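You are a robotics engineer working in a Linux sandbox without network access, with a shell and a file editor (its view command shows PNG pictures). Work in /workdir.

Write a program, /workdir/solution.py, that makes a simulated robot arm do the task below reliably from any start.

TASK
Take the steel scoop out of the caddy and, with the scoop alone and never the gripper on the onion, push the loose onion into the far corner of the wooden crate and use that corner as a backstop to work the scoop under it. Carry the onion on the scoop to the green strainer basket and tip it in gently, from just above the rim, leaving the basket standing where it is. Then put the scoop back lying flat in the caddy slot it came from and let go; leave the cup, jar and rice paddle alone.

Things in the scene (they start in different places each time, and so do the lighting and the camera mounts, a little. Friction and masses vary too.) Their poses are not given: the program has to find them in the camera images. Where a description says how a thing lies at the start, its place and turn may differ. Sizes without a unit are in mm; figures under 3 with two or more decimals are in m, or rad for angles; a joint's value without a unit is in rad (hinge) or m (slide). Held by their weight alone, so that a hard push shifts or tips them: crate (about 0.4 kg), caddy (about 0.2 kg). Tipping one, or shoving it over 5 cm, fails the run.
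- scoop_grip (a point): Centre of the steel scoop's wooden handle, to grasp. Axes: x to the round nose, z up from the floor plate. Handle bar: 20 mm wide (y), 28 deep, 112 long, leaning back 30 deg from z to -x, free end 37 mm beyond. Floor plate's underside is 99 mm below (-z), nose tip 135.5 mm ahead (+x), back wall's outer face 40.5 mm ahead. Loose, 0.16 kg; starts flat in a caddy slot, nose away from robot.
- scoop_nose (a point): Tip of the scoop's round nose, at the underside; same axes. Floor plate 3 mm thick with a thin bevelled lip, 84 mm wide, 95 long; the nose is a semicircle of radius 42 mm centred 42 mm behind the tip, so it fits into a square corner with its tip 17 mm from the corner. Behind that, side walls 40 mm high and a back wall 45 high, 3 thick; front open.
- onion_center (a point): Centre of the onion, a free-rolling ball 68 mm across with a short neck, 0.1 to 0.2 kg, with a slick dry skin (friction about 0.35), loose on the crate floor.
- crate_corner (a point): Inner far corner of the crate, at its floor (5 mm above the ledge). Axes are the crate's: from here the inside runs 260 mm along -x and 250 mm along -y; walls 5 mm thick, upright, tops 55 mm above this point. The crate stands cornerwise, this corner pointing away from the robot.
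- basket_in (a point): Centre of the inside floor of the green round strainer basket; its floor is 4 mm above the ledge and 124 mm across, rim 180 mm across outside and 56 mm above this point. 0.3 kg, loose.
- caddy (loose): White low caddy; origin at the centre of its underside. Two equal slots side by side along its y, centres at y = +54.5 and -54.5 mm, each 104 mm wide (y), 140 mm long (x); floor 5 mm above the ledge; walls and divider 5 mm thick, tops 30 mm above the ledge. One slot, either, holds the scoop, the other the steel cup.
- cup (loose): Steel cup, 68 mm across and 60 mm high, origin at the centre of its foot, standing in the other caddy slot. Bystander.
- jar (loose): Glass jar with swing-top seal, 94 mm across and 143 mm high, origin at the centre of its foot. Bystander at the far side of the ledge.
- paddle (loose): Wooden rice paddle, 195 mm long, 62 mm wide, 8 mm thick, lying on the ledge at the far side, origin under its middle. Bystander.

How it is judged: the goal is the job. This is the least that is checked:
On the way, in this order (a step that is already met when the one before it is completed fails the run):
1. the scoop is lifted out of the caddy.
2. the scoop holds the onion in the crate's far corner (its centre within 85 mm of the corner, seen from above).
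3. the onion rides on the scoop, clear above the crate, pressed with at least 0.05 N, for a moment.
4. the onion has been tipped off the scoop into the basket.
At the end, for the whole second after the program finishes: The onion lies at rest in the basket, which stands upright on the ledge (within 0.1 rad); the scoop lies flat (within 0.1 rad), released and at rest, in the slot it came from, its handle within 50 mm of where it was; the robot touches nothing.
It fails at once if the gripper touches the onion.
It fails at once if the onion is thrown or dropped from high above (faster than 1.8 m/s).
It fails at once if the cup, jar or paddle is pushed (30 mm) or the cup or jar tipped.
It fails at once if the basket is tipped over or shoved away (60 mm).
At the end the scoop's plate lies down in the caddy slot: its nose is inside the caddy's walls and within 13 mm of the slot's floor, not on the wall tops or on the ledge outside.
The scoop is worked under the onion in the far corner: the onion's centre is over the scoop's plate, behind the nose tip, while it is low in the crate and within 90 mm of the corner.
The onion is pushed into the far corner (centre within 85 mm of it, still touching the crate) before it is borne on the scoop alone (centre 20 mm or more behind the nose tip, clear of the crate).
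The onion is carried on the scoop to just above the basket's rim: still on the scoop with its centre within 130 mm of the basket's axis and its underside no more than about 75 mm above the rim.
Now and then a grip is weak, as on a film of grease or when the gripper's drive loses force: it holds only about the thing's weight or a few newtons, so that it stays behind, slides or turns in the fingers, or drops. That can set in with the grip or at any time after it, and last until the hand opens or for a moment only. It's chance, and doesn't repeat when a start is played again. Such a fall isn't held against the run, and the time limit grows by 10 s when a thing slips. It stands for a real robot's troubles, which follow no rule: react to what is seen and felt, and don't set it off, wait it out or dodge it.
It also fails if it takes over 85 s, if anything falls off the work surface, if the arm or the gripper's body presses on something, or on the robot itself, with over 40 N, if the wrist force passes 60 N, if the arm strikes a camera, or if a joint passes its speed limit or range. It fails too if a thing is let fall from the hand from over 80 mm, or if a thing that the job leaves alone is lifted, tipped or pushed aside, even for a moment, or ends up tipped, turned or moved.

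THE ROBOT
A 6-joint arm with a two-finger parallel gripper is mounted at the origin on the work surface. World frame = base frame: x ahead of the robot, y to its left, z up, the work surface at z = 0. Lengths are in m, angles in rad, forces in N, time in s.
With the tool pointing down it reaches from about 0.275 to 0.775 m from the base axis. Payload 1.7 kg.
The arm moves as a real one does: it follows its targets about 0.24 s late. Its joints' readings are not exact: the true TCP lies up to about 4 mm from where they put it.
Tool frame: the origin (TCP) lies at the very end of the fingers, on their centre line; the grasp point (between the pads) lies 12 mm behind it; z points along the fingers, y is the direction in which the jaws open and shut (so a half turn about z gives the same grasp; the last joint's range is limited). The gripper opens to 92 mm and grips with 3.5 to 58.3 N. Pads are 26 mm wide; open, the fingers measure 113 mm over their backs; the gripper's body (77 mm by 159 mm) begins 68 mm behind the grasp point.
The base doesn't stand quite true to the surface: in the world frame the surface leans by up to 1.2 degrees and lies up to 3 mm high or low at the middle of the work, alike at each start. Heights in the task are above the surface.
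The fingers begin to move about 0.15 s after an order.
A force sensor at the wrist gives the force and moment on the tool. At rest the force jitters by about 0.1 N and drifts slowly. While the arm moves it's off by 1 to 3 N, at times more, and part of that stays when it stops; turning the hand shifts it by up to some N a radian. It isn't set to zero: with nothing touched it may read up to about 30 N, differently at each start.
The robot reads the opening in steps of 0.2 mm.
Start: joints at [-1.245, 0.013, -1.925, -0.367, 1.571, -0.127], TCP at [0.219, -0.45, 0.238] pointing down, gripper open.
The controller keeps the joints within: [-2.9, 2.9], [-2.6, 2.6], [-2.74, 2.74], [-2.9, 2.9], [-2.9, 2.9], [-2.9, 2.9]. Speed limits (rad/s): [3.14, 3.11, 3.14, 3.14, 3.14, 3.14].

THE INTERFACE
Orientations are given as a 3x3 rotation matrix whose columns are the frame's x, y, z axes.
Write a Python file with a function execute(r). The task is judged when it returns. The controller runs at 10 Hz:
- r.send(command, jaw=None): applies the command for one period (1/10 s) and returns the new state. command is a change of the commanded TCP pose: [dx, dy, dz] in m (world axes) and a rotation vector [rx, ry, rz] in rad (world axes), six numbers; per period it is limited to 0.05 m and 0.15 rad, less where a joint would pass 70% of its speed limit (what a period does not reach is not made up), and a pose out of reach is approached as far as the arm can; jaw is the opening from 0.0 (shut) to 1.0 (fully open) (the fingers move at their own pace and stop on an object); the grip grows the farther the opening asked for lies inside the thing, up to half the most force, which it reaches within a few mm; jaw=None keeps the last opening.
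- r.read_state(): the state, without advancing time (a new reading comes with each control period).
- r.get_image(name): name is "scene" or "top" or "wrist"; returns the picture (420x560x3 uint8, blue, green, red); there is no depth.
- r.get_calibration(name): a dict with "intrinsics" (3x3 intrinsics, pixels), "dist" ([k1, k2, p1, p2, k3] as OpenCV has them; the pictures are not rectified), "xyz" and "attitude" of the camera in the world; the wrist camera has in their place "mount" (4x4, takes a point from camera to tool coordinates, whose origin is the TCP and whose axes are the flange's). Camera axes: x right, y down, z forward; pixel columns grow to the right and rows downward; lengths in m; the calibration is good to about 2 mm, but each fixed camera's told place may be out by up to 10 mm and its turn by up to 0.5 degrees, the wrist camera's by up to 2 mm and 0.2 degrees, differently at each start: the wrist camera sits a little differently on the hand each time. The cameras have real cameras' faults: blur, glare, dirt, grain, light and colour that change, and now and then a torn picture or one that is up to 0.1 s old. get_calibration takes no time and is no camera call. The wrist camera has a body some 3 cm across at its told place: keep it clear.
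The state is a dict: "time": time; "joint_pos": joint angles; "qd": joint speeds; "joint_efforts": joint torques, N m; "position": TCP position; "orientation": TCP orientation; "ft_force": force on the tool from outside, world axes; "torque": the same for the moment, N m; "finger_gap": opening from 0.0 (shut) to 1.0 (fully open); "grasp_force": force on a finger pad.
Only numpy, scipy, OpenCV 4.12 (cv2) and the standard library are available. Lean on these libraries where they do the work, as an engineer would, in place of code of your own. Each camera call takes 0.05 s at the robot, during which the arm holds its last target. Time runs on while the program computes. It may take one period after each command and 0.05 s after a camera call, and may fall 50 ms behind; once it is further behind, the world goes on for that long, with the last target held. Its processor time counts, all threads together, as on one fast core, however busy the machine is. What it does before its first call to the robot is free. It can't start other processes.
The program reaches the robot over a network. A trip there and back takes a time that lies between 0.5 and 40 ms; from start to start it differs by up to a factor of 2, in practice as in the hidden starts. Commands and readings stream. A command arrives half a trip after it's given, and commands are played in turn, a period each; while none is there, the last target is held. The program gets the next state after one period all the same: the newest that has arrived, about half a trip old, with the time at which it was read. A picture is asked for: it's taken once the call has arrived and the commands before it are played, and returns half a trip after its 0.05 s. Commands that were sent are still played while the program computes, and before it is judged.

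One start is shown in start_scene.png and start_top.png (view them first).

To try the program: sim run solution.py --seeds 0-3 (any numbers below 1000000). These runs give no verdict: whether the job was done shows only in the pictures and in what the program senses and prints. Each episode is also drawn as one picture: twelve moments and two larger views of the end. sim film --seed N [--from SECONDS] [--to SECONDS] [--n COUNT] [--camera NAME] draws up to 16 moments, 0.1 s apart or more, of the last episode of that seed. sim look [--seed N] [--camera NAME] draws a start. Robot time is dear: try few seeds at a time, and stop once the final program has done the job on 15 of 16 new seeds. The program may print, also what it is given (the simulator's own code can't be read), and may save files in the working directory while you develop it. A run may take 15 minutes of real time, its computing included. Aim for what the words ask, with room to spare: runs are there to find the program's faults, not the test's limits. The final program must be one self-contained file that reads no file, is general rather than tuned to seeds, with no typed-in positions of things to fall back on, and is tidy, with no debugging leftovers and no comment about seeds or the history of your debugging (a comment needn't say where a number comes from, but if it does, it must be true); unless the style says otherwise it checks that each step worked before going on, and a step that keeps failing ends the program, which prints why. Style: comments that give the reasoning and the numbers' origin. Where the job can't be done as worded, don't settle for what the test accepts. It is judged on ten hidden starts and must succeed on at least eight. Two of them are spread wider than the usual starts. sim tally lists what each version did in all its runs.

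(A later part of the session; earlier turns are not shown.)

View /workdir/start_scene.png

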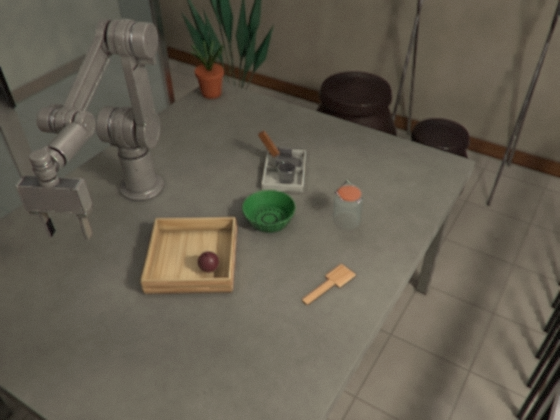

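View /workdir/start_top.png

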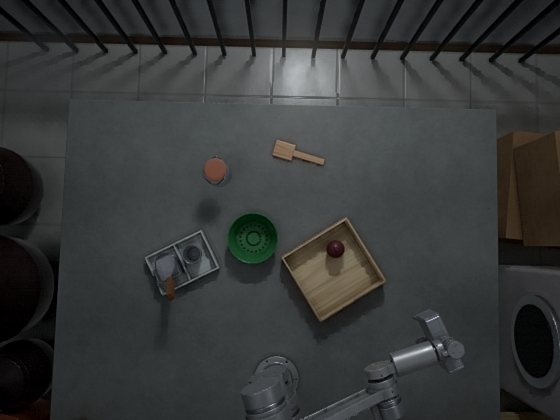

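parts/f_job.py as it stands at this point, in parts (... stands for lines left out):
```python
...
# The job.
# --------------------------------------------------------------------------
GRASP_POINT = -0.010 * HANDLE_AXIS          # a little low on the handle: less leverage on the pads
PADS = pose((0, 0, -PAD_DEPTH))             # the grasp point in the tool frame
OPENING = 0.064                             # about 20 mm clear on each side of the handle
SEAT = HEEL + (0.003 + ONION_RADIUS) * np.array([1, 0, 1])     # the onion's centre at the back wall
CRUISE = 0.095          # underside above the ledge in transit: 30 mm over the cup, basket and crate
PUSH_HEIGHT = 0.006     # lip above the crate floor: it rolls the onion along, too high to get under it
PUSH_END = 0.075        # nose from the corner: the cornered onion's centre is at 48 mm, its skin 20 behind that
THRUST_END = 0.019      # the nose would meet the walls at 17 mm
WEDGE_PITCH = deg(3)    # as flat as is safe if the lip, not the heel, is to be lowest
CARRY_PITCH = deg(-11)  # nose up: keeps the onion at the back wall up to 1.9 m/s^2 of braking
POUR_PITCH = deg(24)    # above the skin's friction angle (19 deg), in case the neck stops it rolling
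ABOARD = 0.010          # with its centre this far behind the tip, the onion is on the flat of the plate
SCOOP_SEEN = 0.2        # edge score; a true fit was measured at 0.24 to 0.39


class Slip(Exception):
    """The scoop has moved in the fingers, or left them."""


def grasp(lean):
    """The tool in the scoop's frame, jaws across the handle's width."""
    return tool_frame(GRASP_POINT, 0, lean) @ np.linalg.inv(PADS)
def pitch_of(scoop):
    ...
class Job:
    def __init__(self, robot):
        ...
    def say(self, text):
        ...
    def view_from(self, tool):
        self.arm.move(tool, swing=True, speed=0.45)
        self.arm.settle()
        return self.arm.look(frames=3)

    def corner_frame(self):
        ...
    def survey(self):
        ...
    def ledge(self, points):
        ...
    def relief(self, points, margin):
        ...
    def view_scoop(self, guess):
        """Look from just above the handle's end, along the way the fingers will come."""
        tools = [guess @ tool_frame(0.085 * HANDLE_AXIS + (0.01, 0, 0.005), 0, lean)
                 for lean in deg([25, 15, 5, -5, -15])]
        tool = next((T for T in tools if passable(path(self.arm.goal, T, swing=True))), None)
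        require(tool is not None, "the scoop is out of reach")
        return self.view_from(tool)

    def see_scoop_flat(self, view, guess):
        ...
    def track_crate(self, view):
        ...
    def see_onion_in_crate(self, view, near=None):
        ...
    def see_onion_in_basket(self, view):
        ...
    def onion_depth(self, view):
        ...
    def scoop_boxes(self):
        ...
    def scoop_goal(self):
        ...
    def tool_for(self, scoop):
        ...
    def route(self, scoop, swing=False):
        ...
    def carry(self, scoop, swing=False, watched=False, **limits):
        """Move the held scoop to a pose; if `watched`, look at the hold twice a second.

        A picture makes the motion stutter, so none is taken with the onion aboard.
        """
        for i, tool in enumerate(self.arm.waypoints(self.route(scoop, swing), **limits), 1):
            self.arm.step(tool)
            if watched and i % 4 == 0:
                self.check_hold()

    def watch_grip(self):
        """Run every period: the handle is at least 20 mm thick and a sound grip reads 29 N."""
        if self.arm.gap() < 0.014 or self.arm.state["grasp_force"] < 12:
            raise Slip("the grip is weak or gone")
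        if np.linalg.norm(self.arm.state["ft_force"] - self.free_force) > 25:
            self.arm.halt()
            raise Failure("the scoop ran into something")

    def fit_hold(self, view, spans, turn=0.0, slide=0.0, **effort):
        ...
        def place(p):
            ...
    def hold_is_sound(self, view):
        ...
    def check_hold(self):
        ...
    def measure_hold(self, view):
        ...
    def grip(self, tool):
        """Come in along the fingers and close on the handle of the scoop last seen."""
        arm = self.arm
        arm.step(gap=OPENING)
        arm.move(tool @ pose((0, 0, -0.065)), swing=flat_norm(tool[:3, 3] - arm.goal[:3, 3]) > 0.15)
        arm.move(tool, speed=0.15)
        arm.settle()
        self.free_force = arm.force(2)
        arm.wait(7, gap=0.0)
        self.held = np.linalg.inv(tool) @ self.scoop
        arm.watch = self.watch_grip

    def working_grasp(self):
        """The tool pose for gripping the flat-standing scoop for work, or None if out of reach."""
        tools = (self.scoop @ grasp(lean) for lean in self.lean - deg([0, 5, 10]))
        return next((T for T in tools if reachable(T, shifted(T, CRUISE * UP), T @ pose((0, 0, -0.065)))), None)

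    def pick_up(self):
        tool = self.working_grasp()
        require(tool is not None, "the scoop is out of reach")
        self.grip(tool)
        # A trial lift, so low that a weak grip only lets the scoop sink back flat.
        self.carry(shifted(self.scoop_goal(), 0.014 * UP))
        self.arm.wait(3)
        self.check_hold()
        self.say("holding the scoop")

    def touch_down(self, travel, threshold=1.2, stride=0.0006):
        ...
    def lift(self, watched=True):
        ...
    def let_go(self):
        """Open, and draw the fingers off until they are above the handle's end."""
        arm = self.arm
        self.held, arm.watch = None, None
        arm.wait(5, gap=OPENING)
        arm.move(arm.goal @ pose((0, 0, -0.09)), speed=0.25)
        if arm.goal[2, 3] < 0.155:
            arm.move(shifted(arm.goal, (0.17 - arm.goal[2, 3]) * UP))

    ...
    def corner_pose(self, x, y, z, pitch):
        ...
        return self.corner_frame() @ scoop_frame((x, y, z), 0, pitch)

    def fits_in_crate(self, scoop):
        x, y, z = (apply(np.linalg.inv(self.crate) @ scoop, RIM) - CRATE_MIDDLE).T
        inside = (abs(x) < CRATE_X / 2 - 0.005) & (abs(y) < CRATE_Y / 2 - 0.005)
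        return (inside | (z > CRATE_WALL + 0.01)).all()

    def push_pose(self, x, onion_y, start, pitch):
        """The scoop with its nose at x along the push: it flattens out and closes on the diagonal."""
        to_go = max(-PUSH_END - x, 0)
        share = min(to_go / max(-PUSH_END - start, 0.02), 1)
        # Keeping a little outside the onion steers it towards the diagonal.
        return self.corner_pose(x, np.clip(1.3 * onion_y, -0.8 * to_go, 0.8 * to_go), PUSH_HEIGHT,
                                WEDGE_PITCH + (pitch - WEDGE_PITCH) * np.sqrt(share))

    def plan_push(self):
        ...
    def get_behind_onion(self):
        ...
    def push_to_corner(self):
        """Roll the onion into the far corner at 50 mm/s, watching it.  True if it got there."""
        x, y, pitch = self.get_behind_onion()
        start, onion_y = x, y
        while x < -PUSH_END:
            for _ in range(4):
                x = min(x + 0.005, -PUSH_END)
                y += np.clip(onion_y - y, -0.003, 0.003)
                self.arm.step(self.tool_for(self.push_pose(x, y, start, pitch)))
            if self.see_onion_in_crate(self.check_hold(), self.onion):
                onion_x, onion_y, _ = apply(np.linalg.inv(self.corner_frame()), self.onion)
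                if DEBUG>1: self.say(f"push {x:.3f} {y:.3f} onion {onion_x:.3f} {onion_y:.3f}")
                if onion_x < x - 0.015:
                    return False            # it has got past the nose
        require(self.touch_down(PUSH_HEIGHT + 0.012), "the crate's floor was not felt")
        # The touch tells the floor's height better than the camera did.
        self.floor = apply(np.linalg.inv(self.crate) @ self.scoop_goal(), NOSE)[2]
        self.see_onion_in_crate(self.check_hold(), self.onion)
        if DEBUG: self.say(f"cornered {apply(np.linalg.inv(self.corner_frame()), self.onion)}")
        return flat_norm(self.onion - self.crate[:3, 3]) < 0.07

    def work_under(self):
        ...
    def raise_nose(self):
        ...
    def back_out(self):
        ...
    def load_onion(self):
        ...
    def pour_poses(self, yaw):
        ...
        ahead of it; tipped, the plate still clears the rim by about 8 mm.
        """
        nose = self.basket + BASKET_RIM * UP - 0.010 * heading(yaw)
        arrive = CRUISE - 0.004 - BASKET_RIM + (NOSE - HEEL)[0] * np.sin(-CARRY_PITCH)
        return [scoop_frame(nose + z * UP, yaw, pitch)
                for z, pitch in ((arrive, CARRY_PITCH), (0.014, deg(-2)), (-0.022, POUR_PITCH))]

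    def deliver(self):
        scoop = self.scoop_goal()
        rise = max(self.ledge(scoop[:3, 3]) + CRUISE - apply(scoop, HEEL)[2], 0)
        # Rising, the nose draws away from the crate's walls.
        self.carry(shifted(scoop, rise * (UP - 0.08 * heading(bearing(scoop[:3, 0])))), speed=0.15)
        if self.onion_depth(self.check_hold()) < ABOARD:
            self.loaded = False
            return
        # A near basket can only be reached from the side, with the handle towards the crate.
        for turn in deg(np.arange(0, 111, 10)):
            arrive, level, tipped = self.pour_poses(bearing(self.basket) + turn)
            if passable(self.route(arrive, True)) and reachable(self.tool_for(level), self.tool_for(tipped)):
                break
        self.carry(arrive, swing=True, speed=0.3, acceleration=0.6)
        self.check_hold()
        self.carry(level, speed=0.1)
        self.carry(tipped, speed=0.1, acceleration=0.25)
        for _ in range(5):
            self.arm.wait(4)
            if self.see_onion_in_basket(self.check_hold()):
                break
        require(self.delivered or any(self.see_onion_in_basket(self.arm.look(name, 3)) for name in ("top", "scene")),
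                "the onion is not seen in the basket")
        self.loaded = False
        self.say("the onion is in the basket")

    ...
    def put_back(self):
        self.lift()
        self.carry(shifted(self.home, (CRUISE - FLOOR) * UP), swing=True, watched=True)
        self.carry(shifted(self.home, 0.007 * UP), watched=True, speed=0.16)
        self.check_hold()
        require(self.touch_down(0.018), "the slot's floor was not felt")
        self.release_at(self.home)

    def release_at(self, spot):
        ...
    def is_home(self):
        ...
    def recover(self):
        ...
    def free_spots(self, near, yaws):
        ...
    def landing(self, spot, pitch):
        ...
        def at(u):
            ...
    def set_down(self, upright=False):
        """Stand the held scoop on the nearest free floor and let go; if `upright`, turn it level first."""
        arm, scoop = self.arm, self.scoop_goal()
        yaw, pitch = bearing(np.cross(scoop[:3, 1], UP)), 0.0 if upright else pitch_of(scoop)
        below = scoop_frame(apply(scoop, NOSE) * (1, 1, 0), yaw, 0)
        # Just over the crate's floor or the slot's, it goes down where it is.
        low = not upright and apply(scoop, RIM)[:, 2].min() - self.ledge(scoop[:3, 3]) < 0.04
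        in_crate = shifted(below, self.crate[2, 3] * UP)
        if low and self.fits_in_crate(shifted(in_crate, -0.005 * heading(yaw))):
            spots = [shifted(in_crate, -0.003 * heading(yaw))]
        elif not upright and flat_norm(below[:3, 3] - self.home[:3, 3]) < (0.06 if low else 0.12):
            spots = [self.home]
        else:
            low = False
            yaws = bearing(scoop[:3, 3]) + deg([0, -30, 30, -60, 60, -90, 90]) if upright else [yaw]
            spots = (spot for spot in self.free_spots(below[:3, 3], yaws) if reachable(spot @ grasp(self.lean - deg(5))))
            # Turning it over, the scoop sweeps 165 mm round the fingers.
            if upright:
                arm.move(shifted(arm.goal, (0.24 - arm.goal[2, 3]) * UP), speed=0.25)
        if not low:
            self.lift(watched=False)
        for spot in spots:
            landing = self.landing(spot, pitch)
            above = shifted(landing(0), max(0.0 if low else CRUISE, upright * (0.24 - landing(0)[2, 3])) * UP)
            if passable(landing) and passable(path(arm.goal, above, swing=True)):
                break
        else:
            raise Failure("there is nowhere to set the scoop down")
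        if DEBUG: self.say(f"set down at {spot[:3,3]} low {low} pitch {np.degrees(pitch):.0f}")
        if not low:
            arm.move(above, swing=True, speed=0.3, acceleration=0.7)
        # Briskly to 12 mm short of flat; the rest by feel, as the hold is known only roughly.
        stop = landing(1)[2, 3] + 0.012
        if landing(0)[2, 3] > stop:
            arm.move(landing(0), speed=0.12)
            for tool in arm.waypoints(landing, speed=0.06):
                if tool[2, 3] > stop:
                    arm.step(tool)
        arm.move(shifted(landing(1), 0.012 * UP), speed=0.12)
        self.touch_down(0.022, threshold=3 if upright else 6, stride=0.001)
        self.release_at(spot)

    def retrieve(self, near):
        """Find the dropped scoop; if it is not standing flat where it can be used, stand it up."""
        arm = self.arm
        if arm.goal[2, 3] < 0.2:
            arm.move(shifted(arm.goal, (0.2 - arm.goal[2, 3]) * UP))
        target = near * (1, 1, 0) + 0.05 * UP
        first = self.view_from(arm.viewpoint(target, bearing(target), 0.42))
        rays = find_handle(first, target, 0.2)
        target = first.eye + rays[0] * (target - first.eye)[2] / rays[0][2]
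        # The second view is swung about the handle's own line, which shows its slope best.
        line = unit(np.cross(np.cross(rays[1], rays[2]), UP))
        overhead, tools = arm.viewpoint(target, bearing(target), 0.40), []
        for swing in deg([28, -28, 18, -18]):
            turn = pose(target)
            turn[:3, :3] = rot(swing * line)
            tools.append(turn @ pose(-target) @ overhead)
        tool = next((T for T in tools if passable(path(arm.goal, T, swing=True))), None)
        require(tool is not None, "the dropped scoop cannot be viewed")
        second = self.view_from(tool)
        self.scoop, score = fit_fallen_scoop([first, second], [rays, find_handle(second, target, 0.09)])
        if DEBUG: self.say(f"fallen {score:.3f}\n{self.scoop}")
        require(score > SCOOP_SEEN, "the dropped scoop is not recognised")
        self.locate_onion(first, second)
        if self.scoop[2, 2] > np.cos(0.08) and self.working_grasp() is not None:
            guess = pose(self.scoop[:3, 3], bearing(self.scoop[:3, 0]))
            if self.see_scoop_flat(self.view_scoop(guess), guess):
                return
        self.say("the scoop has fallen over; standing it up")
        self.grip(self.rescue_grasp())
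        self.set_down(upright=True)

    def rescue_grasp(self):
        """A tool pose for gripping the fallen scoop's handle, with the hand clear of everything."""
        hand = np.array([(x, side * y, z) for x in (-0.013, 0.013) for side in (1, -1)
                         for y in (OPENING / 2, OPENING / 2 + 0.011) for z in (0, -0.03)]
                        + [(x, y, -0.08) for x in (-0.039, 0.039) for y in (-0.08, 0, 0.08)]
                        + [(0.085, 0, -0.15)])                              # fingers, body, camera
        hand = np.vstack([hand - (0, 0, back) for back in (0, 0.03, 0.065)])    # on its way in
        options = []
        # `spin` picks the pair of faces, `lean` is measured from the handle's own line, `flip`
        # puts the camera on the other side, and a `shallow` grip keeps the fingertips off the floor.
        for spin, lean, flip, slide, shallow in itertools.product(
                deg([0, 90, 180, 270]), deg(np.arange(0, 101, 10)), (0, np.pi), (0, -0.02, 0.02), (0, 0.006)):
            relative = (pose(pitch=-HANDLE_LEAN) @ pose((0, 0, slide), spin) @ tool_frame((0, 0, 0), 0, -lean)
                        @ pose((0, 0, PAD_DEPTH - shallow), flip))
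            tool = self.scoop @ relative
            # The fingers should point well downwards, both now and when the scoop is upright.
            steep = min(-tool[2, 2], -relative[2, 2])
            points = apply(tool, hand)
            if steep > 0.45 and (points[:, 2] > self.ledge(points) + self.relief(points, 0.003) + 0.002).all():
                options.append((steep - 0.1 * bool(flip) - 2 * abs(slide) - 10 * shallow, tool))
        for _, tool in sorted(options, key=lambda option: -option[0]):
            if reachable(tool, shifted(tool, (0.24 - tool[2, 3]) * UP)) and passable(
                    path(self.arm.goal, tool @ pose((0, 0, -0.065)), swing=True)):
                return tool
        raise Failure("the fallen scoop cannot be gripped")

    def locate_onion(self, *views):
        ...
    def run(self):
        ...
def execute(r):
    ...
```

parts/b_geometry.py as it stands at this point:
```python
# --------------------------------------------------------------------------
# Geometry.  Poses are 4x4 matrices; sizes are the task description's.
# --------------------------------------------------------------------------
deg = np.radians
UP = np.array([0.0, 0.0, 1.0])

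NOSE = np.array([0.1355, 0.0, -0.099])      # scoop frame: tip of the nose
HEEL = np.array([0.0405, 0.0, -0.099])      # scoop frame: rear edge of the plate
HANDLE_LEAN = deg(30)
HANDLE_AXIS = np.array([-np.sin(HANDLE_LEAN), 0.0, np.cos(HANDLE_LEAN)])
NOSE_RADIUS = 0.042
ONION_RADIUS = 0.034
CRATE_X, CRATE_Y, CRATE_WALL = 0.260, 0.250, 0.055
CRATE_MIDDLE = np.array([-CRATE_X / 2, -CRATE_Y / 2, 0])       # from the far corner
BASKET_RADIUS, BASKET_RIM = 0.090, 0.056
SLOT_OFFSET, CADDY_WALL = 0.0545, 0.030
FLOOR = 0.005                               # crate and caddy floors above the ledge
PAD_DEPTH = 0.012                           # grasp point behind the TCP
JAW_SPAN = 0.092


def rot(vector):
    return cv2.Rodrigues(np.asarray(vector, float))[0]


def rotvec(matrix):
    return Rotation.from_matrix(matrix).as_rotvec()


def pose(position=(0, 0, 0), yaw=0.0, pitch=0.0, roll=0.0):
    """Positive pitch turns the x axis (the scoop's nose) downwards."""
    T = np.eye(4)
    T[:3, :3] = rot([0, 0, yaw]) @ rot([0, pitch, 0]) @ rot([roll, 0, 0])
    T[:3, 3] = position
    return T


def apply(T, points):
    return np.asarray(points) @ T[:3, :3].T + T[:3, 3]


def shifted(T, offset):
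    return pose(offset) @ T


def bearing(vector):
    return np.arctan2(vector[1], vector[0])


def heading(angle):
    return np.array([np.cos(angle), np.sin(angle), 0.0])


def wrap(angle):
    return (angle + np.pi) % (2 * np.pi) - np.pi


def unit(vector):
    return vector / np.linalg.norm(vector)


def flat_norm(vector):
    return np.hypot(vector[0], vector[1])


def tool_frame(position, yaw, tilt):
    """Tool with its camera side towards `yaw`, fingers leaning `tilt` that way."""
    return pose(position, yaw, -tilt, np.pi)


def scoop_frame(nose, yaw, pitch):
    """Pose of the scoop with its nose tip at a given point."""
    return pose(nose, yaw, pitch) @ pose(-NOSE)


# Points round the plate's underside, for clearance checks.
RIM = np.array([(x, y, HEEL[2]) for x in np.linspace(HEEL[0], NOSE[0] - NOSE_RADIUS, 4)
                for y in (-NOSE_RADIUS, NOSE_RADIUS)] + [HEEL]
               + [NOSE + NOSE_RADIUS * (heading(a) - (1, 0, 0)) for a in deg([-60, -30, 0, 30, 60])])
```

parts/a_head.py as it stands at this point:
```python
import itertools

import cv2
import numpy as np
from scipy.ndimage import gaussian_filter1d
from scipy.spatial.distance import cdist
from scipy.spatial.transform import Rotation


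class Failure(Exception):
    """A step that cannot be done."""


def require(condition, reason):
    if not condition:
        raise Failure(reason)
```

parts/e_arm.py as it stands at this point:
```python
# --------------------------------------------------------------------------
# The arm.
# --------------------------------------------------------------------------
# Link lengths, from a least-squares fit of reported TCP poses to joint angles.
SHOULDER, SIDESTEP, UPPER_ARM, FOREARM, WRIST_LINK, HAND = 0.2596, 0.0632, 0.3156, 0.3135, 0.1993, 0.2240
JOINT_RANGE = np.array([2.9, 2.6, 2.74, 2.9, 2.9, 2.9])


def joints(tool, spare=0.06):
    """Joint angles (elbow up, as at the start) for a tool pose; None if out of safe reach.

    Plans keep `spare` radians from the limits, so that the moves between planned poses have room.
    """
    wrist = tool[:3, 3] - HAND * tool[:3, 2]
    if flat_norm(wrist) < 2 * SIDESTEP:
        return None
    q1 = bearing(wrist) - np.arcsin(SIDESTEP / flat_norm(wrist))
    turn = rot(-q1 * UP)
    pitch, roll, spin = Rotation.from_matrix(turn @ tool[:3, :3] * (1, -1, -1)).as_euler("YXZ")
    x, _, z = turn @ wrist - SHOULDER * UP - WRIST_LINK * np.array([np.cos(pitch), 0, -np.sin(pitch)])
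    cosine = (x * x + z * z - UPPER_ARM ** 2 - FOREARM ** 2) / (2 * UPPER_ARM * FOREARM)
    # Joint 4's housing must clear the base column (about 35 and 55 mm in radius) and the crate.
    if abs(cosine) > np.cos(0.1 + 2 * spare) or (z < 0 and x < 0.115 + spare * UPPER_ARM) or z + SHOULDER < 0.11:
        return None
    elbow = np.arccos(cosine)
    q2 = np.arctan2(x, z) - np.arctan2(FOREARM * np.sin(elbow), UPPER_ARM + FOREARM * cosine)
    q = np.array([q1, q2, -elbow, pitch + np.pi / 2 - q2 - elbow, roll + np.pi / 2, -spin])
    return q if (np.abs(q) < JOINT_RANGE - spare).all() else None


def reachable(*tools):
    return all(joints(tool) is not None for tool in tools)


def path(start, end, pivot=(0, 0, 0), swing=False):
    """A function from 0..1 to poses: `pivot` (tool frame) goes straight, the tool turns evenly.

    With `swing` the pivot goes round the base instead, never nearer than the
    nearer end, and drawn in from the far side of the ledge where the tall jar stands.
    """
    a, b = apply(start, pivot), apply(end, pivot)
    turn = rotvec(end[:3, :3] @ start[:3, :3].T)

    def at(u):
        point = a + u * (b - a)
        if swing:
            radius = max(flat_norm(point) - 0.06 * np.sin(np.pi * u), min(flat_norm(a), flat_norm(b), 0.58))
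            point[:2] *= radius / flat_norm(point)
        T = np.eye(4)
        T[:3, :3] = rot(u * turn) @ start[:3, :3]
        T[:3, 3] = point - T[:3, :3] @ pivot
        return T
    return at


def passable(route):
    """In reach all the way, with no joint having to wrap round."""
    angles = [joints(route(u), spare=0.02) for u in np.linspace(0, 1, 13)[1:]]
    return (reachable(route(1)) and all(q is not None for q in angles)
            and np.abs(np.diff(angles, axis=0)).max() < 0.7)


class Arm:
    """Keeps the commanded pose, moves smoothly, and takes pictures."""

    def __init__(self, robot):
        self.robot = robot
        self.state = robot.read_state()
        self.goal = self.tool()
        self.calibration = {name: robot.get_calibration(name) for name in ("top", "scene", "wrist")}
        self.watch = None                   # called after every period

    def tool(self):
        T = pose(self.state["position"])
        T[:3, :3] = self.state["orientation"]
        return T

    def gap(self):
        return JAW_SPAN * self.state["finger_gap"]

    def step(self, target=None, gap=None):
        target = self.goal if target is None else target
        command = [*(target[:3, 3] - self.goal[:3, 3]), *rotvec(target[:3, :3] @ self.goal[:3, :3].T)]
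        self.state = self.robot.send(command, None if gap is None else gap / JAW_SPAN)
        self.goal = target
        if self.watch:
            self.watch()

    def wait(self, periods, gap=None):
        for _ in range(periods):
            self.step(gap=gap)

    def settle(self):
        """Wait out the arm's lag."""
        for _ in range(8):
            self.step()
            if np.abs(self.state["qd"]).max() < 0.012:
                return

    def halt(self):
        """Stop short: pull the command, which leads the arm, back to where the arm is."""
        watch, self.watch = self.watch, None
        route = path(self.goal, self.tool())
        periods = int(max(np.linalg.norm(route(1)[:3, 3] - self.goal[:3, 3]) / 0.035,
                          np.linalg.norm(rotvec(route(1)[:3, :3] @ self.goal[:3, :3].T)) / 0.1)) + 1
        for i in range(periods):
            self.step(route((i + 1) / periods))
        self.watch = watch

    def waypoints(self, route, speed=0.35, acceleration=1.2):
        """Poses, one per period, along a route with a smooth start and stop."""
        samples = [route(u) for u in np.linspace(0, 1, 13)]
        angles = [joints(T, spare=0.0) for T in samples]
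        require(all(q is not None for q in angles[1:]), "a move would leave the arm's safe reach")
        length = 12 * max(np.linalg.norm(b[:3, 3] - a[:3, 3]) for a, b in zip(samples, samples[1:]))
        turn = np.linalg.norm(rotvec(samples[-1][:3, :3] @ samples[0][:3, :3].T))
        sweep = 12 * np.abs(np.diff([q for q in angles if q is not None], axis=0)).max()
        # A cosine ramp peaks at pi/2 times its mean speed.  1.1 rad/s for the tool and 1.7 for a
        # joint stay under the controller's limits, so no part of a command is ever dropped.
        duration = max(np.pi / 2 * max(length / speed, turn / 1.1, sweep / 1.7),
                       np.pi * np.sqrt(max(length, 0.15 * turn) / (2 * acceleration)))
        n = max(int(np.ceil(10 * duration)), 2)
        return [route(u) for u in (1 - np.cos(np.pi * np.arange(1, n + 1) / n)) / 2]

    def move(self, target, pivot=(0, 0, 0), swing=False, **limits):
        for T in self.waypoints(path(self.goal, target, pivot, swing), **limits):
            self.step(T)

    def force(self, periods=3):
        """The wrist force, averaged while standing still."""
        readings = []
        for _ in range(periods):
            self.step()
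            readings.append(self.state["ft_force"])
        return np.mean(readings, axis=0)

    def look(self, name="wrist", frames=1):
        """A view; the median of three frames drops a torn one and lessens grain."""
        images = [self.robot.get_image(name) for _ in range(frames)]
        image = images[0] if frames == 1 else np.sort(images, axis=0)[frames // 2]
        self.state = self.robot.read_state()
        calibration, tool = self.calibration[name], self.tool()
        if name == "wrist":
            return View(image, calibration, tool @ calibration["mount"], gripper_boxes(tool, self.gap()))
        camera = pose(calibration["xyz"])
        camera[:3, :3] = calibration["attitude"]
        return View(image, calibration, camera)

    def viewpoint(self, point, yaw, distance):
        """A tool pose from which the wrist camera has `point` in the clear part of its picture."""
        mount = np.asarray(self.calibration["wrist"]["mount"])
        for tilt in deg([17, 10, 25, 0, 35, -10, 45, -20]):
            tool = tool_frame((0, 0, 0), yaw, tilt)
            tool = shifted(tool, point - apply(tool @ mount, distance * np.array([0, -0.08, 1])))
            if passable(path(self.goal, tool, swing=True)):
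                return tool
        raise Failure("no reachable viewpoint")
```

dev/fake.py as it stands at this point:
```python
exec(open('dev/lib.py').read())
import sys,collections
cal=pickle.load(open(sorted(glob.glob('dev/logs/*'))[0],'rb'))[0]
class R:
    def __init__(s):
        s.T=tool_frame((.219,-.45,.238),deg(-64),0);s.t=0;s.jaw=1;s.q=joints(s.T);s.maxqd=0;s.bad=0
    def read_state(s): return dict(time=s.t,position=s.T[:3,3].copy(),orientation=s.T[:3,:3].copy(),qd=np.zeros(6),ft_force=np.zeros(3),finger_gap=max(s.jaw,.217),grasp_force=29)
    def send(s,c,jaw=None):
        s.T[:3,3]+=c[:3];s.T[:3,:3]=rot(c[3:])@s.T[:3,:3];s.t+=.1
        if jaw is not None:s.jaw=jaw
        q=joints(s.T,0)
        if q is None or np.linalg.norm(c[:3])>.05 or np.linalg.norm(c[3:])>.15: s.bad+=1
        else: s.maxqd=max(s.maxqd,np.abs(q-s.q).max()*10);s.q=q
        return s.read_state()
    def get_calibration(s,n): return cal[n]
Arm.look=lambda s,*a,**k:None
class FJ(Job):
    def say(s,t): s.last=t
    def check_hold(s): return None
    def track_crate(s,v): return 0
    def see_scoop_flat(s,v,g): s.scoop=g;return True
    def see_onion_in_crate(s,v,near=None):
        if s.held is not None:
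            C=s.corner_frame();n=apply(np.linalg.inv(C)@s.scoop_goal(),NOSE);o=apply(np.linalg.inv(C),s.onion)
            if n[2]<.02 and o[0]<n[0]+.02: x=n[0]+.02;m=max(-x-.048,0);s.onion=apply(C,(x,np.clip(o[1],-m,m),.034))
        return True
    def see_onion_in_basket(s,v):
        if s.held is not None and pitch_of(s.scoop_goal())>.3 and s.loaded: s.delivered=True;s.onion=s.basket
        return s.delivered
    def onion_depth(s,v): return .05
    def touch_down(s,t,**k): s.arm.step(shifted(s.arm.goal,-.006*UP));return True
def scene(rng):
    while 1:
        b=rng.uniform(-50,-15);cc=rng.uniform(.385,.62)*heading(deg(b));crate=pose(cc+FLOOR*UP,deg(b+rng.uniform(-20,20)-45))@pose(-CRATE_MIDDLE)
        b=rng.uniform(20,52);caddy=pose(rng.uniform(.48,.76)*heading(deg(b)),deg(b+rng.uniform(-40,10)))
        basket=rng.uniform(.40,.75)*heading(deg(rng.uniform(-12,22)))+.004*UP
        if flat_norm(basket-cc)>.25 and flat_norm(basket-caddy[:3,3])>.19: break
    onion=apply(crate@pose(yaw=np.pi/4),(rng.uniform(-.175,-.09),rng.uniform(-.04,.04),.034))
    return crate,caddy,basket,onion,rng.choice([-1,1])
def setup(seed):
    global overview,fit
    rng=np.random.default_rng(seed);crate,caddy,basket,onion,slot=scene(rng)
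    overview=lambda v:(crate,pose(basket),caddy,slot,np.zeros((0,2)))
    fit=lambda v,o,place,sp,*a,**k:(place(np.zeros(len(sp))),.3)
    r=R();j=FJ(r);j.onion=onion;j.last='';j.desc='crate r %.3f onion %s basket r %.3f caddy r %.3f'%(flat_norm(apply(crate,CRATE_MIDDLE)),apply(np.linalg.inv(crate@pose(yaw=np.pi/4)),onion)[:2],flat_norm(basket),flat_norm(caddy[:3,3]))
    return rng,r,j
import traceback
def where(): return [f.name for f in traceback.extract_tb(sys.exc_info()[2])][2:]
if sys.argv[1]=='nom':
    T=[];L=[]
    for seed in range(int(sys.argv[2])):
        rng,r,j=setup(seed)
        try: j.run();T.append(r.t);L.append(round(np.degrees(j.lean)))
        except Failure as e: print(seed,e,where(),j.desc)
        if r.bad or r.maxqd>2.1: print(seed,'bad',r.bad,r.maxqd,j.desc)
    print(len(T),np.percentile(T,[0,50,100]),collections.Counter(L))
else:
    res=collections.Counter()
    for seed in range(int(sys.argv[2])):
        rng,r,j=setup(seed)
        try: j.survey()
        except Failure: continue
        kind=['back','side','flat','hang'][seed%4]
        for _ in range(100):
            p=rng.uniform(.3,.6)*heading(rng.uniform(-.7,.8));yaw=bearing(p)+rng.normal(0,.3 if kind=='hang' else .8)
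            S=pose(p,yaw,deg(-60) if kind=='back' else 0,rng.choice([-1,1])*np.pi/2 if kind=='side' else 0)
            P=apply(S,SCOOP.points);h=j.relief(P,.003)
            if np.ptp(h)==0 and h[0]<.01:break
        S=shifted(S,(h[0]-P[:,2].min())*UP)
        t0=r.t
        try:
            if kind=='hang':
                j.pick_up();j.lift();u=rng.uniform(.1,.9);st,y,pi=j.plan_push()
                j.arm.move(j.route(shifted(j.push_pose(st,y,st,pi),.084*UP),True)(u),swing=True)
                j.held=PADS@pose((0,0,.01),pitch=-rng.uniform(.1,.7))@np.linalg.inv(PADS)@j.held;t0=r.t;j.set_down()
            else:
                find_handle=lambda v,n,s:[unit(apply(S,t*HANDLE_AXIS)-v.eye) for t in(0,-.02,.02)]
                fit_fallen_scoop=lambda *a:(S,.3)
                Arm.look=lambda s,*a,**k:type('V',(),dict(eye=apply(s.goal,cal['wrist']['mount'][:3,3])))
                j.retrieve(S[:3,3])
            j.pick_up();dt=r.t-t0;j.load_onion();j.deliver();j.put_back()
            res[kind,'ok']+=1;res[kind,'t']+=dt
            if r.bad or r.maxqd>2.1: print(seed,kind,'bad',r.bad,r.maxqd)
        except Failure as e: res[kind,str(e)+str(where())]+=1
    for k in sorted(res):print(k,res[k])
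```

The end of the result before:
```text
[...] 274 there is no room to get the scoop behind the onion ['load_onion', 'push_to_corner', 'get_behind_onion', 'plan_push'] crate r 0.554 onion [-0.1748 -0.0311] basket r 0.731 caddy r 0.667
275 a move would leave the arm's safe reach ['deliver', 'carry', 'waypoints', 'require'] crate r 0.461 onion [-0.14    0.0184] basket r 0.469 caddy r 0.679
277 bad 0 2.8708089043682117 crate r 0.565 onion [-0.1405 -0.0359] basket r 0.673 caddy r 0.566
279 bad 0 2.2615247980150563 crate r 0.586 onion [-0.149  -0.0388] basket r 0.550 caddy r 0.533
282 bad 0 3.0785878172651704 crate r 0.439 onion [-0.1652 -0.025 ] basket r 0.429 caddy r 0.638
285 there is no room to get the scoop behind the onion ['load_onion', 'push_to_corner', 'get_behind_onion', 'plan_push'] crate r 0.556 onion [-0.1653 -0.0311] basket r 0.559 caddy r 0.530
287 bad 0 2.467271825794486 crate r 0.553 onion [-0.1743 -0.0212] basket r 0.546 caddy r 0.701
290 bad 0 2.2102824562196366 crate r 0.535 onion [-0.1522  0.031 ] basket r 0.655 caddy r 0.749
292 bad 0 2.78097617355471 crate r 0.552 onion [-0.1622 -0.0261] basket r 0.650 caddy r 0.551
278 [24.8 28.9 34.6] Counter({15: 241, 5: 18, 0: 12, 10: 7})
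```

```bash
cd /workdir; python3 - <<'E'
p='parts/f_job.py'; s=open(p).read()
a=s.index("    def push_pose"); b=s.index("        require(self.touch_down(PUSH_HEIGHT + 0.012)")
s=s[:a]+'''    def push_pose(self, plan, x, onion_y):
        """The scoop with its nose at x along the push: it flattens out and closes on the diagonal."""
        to_go = max(-PUSH_END - x, 0)
        share = min(to_go / plan.flattening, 1)
        return self.corner_pose(x, np.clip(plan.steer * onion_y, -0.8 * to_go, 0.8 * to_go), PUSH_HEIGHT,
                                WEDGE_PITCH + share * (plan.pitch - WEDGE_PITCH))

    def plan_push(self):
        """A push that starts 14 mm behind the onion, with the least pitch that gives arm and scoop room.

        Keeping the nose a little outside the onion steers it to the diagonal;
        where the near walls forbid that, the far walls will funnel it in.
        """
        x, y, _ = apply(np.linalg.inv(self.corner_frame()), self.onion)
        start = x - ONION_RADIUS - 0.014
        for steer, pitch in itertools.product((1.3, 1.0, 0.6), deg(np.arange(12, 46, 4))):
            plan = Push(start, y, pitch, steer, max(0.6 * (-PUSH_END - start), 0.015))
            poses = [self.push_pose(plan, s, y) for s in np.linspace(start, -PUSH_END, 12)]
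            if (all(map(self.fits_in_crate, poses)) and reachable(*map(self.tool_for, poses))
                    and self.arm.way_to(self.tool_for(shifted(poses[0], OVER_FLOOR * UP)), apply(self.held, NOSE))):
                return plan
        raise Failure("there is no room to get the scoop behind the onion")

    def get_behind_onion(self):
        self.lift()
        for _ in range(3):
            plan, expected = self.plan_push(), self.onion
            entry = self.push_pose(plan, plan.start, plan.onion_y)
            self.travel(shifted(entry, OVER_FLOOR * UP))
            self.arm.settle()
            view = self.check_hold()
            self.track_crate(view)
            if not self.see_onion_in_crate(view):
                require(any(self.see_onion_in_crate(self.arm.look(name, 3)) for name in ("top", "scene")),
                        "the onion is not in the crate")
            if flat_norm(self.onion - expected) < 0.008:
                self.carry(entry, watched=True, speed=0.16)
                return plan
        raise Failure("the onion does not lie still")

    def push_to_corner(self):
        """Roll the onion into the far corner, watching it.  True if it got there."""
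        plan = self.get_behind_onion()
        x, y, onion_y = plan.start, plan.onion_y, plan.onion_y
        stride = min(0.005, 0.04 * plan.flattening / (plan.pitch - WEDGE_PITCH))     # 50 mm/s, 0.4 rad/s
        while x < -PUSH_END:
            for _ in range(4):
                x = min(x + stride, -PUSH_END)
                y += np.clip(onion_y - y, -0.003, 0.003)
                self.arm.step(self.tool_for(self.push_pose(plan, x, y)))
            if self.see_onion_in_crate(self.check_hold(), self.onion):
                onion_x, onion_y, _ = apply(np.linalg.inv(self.corner_frame()), self.onion)
                if DEBUG>1: self.say(f"push {x:.3f} {y:.3f} onion {onion_x:.3f} {onion_y:.3f}")
                if onion_x < x - 0.015:
                    return False            # it has got past the nose
'''+s[b:]
s=s.replace('''class Slip(''','''Push = collections.namedtuple("Push", "start onion_y pitch steer flattening")


class Slip(''').replace("0.24 to 0.39\n\n\nPush","0.23 to 0.39\n\nPush")
s=s.replace("PUSH_HEIGHT = 0.006","OVER_FLOOR = CRUISE - FLOOR                 # the same, from the crate's floor or the slot's\nPUSH_HEIGHT = 0.006")
s=s.replace("(CRUISE - FLOOR) * UP), swing=True, watched=True)","OVER_FLOOR * UP))").replace("self.carry(shifted(self.home, OVER_FLOOR","self.travel(shifted(self.home, OVER_FLOOR")
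s=s.replace('''    def watch_grip(self):''','''    def travel(self, scoop):
        """Carry the empty scoop across the ledge."""
        way = self.arm.way_to(self.tool_for(scoop), apply(self.held, NOSE))
        require(way, "the scoop cannot be carried there")
        for tool in way:
            self.carry(tool @ self.held, swing=True, watched=True)

    def watch_grip(self):''')
s=s.replace('''        self.arm.move(tool, swing=True, speed=0.45)
        self.arm.settle()''','''        self.arm.go(tool)
        self.arm.settle()''')
s=s.replace("if passable(path(self.arm.goal, T, swing=True))), None)","if self.arm.way_to(T)), None)").replace("if passable(path(arm.goal, T, swing=True))), None)","if arm.way_to(T)), None)")
s=s.replace("arm.move(tool @ pose((0, 0, -0.065)), swing=flat_norm(tool[:3, 3] - arm.goal[:3, 3]) > 0.15)","arm.go(tool @ pose((0, 0, -0.065)))")
s=s.replace('''            if reachable(tool, shifted(tool, (0.24 - tool[2, 3]) * UP)) and passable(
                    path(self.arm.goal, tool @ pose((0, 0, -0.065)), swing=True)):
                return tool''','''            ready = tool @ pose((0, 0, -0.065))
            above = raised(ready, 0.17)
            if reachable(tool, ready, raised(tool, 0.13), raised(tool, TURN_HEIGHT)) and self.arm.way_to(above):
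                return above, tool''')
s=s.replace('''        self.grip(self.rescue_grasp())
''','''        above, tool = self.rescue_grasp()
        arm.go(above)
        self.grip(tool)
''').replace('''"""A tool pose for gripping the fallen scoop's handle, with the hand clear of everything."""''','''"""Tool poses above the fallen scoop and on its handle, with the hand clear of everything."""''')
a=s.index("        # A near basket can only"); b=s.index("        self.check_hold()\n        self.carry(level")
s=s[:a]+'''        *way, level, tipped = self.plan_delivery()
        for scoop in way:
            self.carry(scoop, swing=True, speed=0.3, acceleration=0.6)
'''+s[b:]
s=s.replace('''    def deliver(self):''','''    def plan_delivery(self):
        """Scoop poses from above the crate to tipped in the basket.

        A near basket can only be reached from the side, and then it may take
        turning the scoop first, out at the crate's far corner.
        """
        nose = apply(self.scoop_goal(), NOSE)
        for turn_first, turn in itertools.product((False, True), deg(np.arange(0, 111, 10))):
            arrive, level, tipped = self.pour_poses(bearing(self.basket) + turn)
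            way = [scoop_frame(nose, bearing(nose) + turn, CARRY_PITCH)] * turn_first + [arrive]
            tools = [self.arm.goal, *map(self.tool_for, way)]
            if (all(passable(path(a, b, apply(self.held, NOSE), True)) for a, b in zip(tools, tools[1:]))
                    and reachable(self.tool_for(level), self.tool_for(tipped))):
                return [*way, level, tipped]
        raise Failure("the basket is out of reach")

    def deliver(self):''')
# set-down
s=s.replace('''            # Turning it over, the scoop sweeps 165 mm round the fingers.
            if upright:
                arm.move(shifted(arm.goal, (0.24 - arm.goal[2, 3]) * UP), speed=0.25)
''','''            if upright:
                arm.move(raised(arm.goal, TURN_HEIGHT), speed=0.25)
''')
s=s.replace('''            above = shifted(landing(0), max(0.0 if low else CRUISE, upright * (0.24 - landing(0)[2, 3])) * UP)
            if passable(landing) and passable(path(arm.goal, above, swing=True)):
''','''            above = raised(shifted(landing(0), CRUISE * UP), upright * TURN_HEIGHT)
            away = landing(1) @ pose((0, 0, -0.09))
            if low or passable(landing) and reachable(away, raised(away, 0.17)) and arm.way_to(above):
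''').replace("            arm.move(above, swing=True, speed=0.3, acceleration=0.7)","            arm.go(above, speed=0.3, acceleration=0.7)")
s=s.replace("if reachable(spot @ grasp(self.lean - deg(5))))","if self.working_grasp(spot) is not None)")
s=s.replace("def working_grasp(self):","def working_grasp(self, scoop):").replace("tools = (self.scoop @ grasp(lean) for","tools = (scoop @ grasp(lean) for").replace("self.working_grasp()","self.working_grasp(self.scoop)")
s=s.replace('''        return next((T for T in tools if reachable(T, shifted(T, CRUISE * UP), T @ pose((0, 0, -0.065)))), None)''','''        return next((T for T in tools if reachable(T, shifted(T, CRUISE * UP), T @ pose((0, 0, -0.09)))), None)''')
s=s.replace('''        if arm.goal[2, 3] < 0.155:
            arm.move(shifted(arm.goal, (0.17 - arm.goal[2, 3]) * UP))''','''        if arm.goal[2, 3] < 0.15:
            arm.move(raised(arm.goal, 0.17))''')
s=s.replace('''        if arm.goal[2, 3] < 0.2:
            arm.move(shifted(arm.goal, (0.2 - arm.goal[2, 3]) * UP))''','''        arm.move(raised(arm.goal, 0.19))''')
s=s.replace("ABOARD = 0.010 ","TURN_HEIGHT = 0.24      # turned over in the hand, the scoop sweeps 170 mm round the fingers\nABOARD = 0.010 ")
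open(p,'w').write(s)

p='parts/b_geometry.py'; s=open(p).read()
s=s.replace('''def bearing(''','''def raised(T, height):
    """The pose lifted to a height, if it is not above that already."""
    return shifted(T, max(height - T[2, 3], 0) * UP)


def bearing(''')
open(p,'w').write(s)
p='parts/a_head.py'; s=open(p).read()
s=s.replace("import itertools","import collections\nimport itertools")
open(p,'w').write(s)
p='parts/e_arm.py'; s=open(p).read()
s=s.replace('''    def force(self''','''    def way_to(self, target, pivot=(0, 0, 0)):
        """Poses to swing through to `target`: direct, or by a high pose in mid-reach.  Empty if neither."""
        between = bearing(self.goal[:3, 3] + target[:3, 3])
        for way in ([target], [tool_frame(0.45 * heading(between) + 0.28 * UP, between, 0), target]):
            if all(passable(path(a, b, pivot, True)) for a, b in zip([self.goal, *way], way)):
                return way
        return []

    def go(self, target, speed=0.45, **limits):
        way = self.way_to(target)
        require(way, "a move would leave the arm's safe reach")
        for tool in way:
            self.move(tool, swing=True, speed=speed, **limits)

    def force(self''')
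s=s.replace("            if passable(path(self.goal, tool, swing=True)):","            if self.way_to(tool):")
s=s.replace('''            radius = max(flat_norm(point) - 0.06 * np.sin(np.pi * u), min''','''            bow = min(0.3 * flat_norm(b - a), 0.06) * np.sin(np.pi * u)
            radius = max(flat_norm(point) - bow, min''')
open(p,'w').write(s)
p='dev/fake.py'; s=open(p).read()
s=s.replace("st,y,pi=j.plan_push()","pl=j.plan_push()").replace("j.push_pose(st,y,st,pi)","j.push_pose(pl,pl.start,pl.onion_y)")
open(p,'w').write(s)
E
export OMP_NUM_THREADS=1; python3 dev/fake.py nom 400 > dev/o1.txt & python3 dev/fake.py rec 240; wait; cat dev/o1.txt
```

```text
('back', 'ok') 51
('back', 't') 1034.0000000000048
('back', "the fallen scoop cannot be gripped['rescue_grasp']") 9
('flat', "a move would leave the arm's safe reach['grip', 'go', 'require']") 3
('flat', 'ok') 57
('flat', 't') 619.1999999999999
('hang', "a move would leave the arm's safe reach['grip', 'go', 'require']") 4
('hang', 'ok') 56
('hang', 't') 565.7000000000028
('side', 'ok') 38
('side', 't') 833.4000000000045
('side', "the fallen scoop cannot be gripped['rescue_grasp']") 22
28 a move would leave the arm's safe reach ['pick_up', 'grip', 'go', 'require'] crate r 0.593 onion [-0.1297  0.0228] basket r 0.707 caddy r 0.494
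197 a move would leave the arm's safe reach ['pick_up', 'grip', 'go', 'require'] crate r 0.415 onion [-0.1074 -0.0295] basket r 0.670 caddy r 0.490
398 [24.2 28.5 34.2] Counter({15: 355, 5: 22, 0: 14, 10: 7})
```

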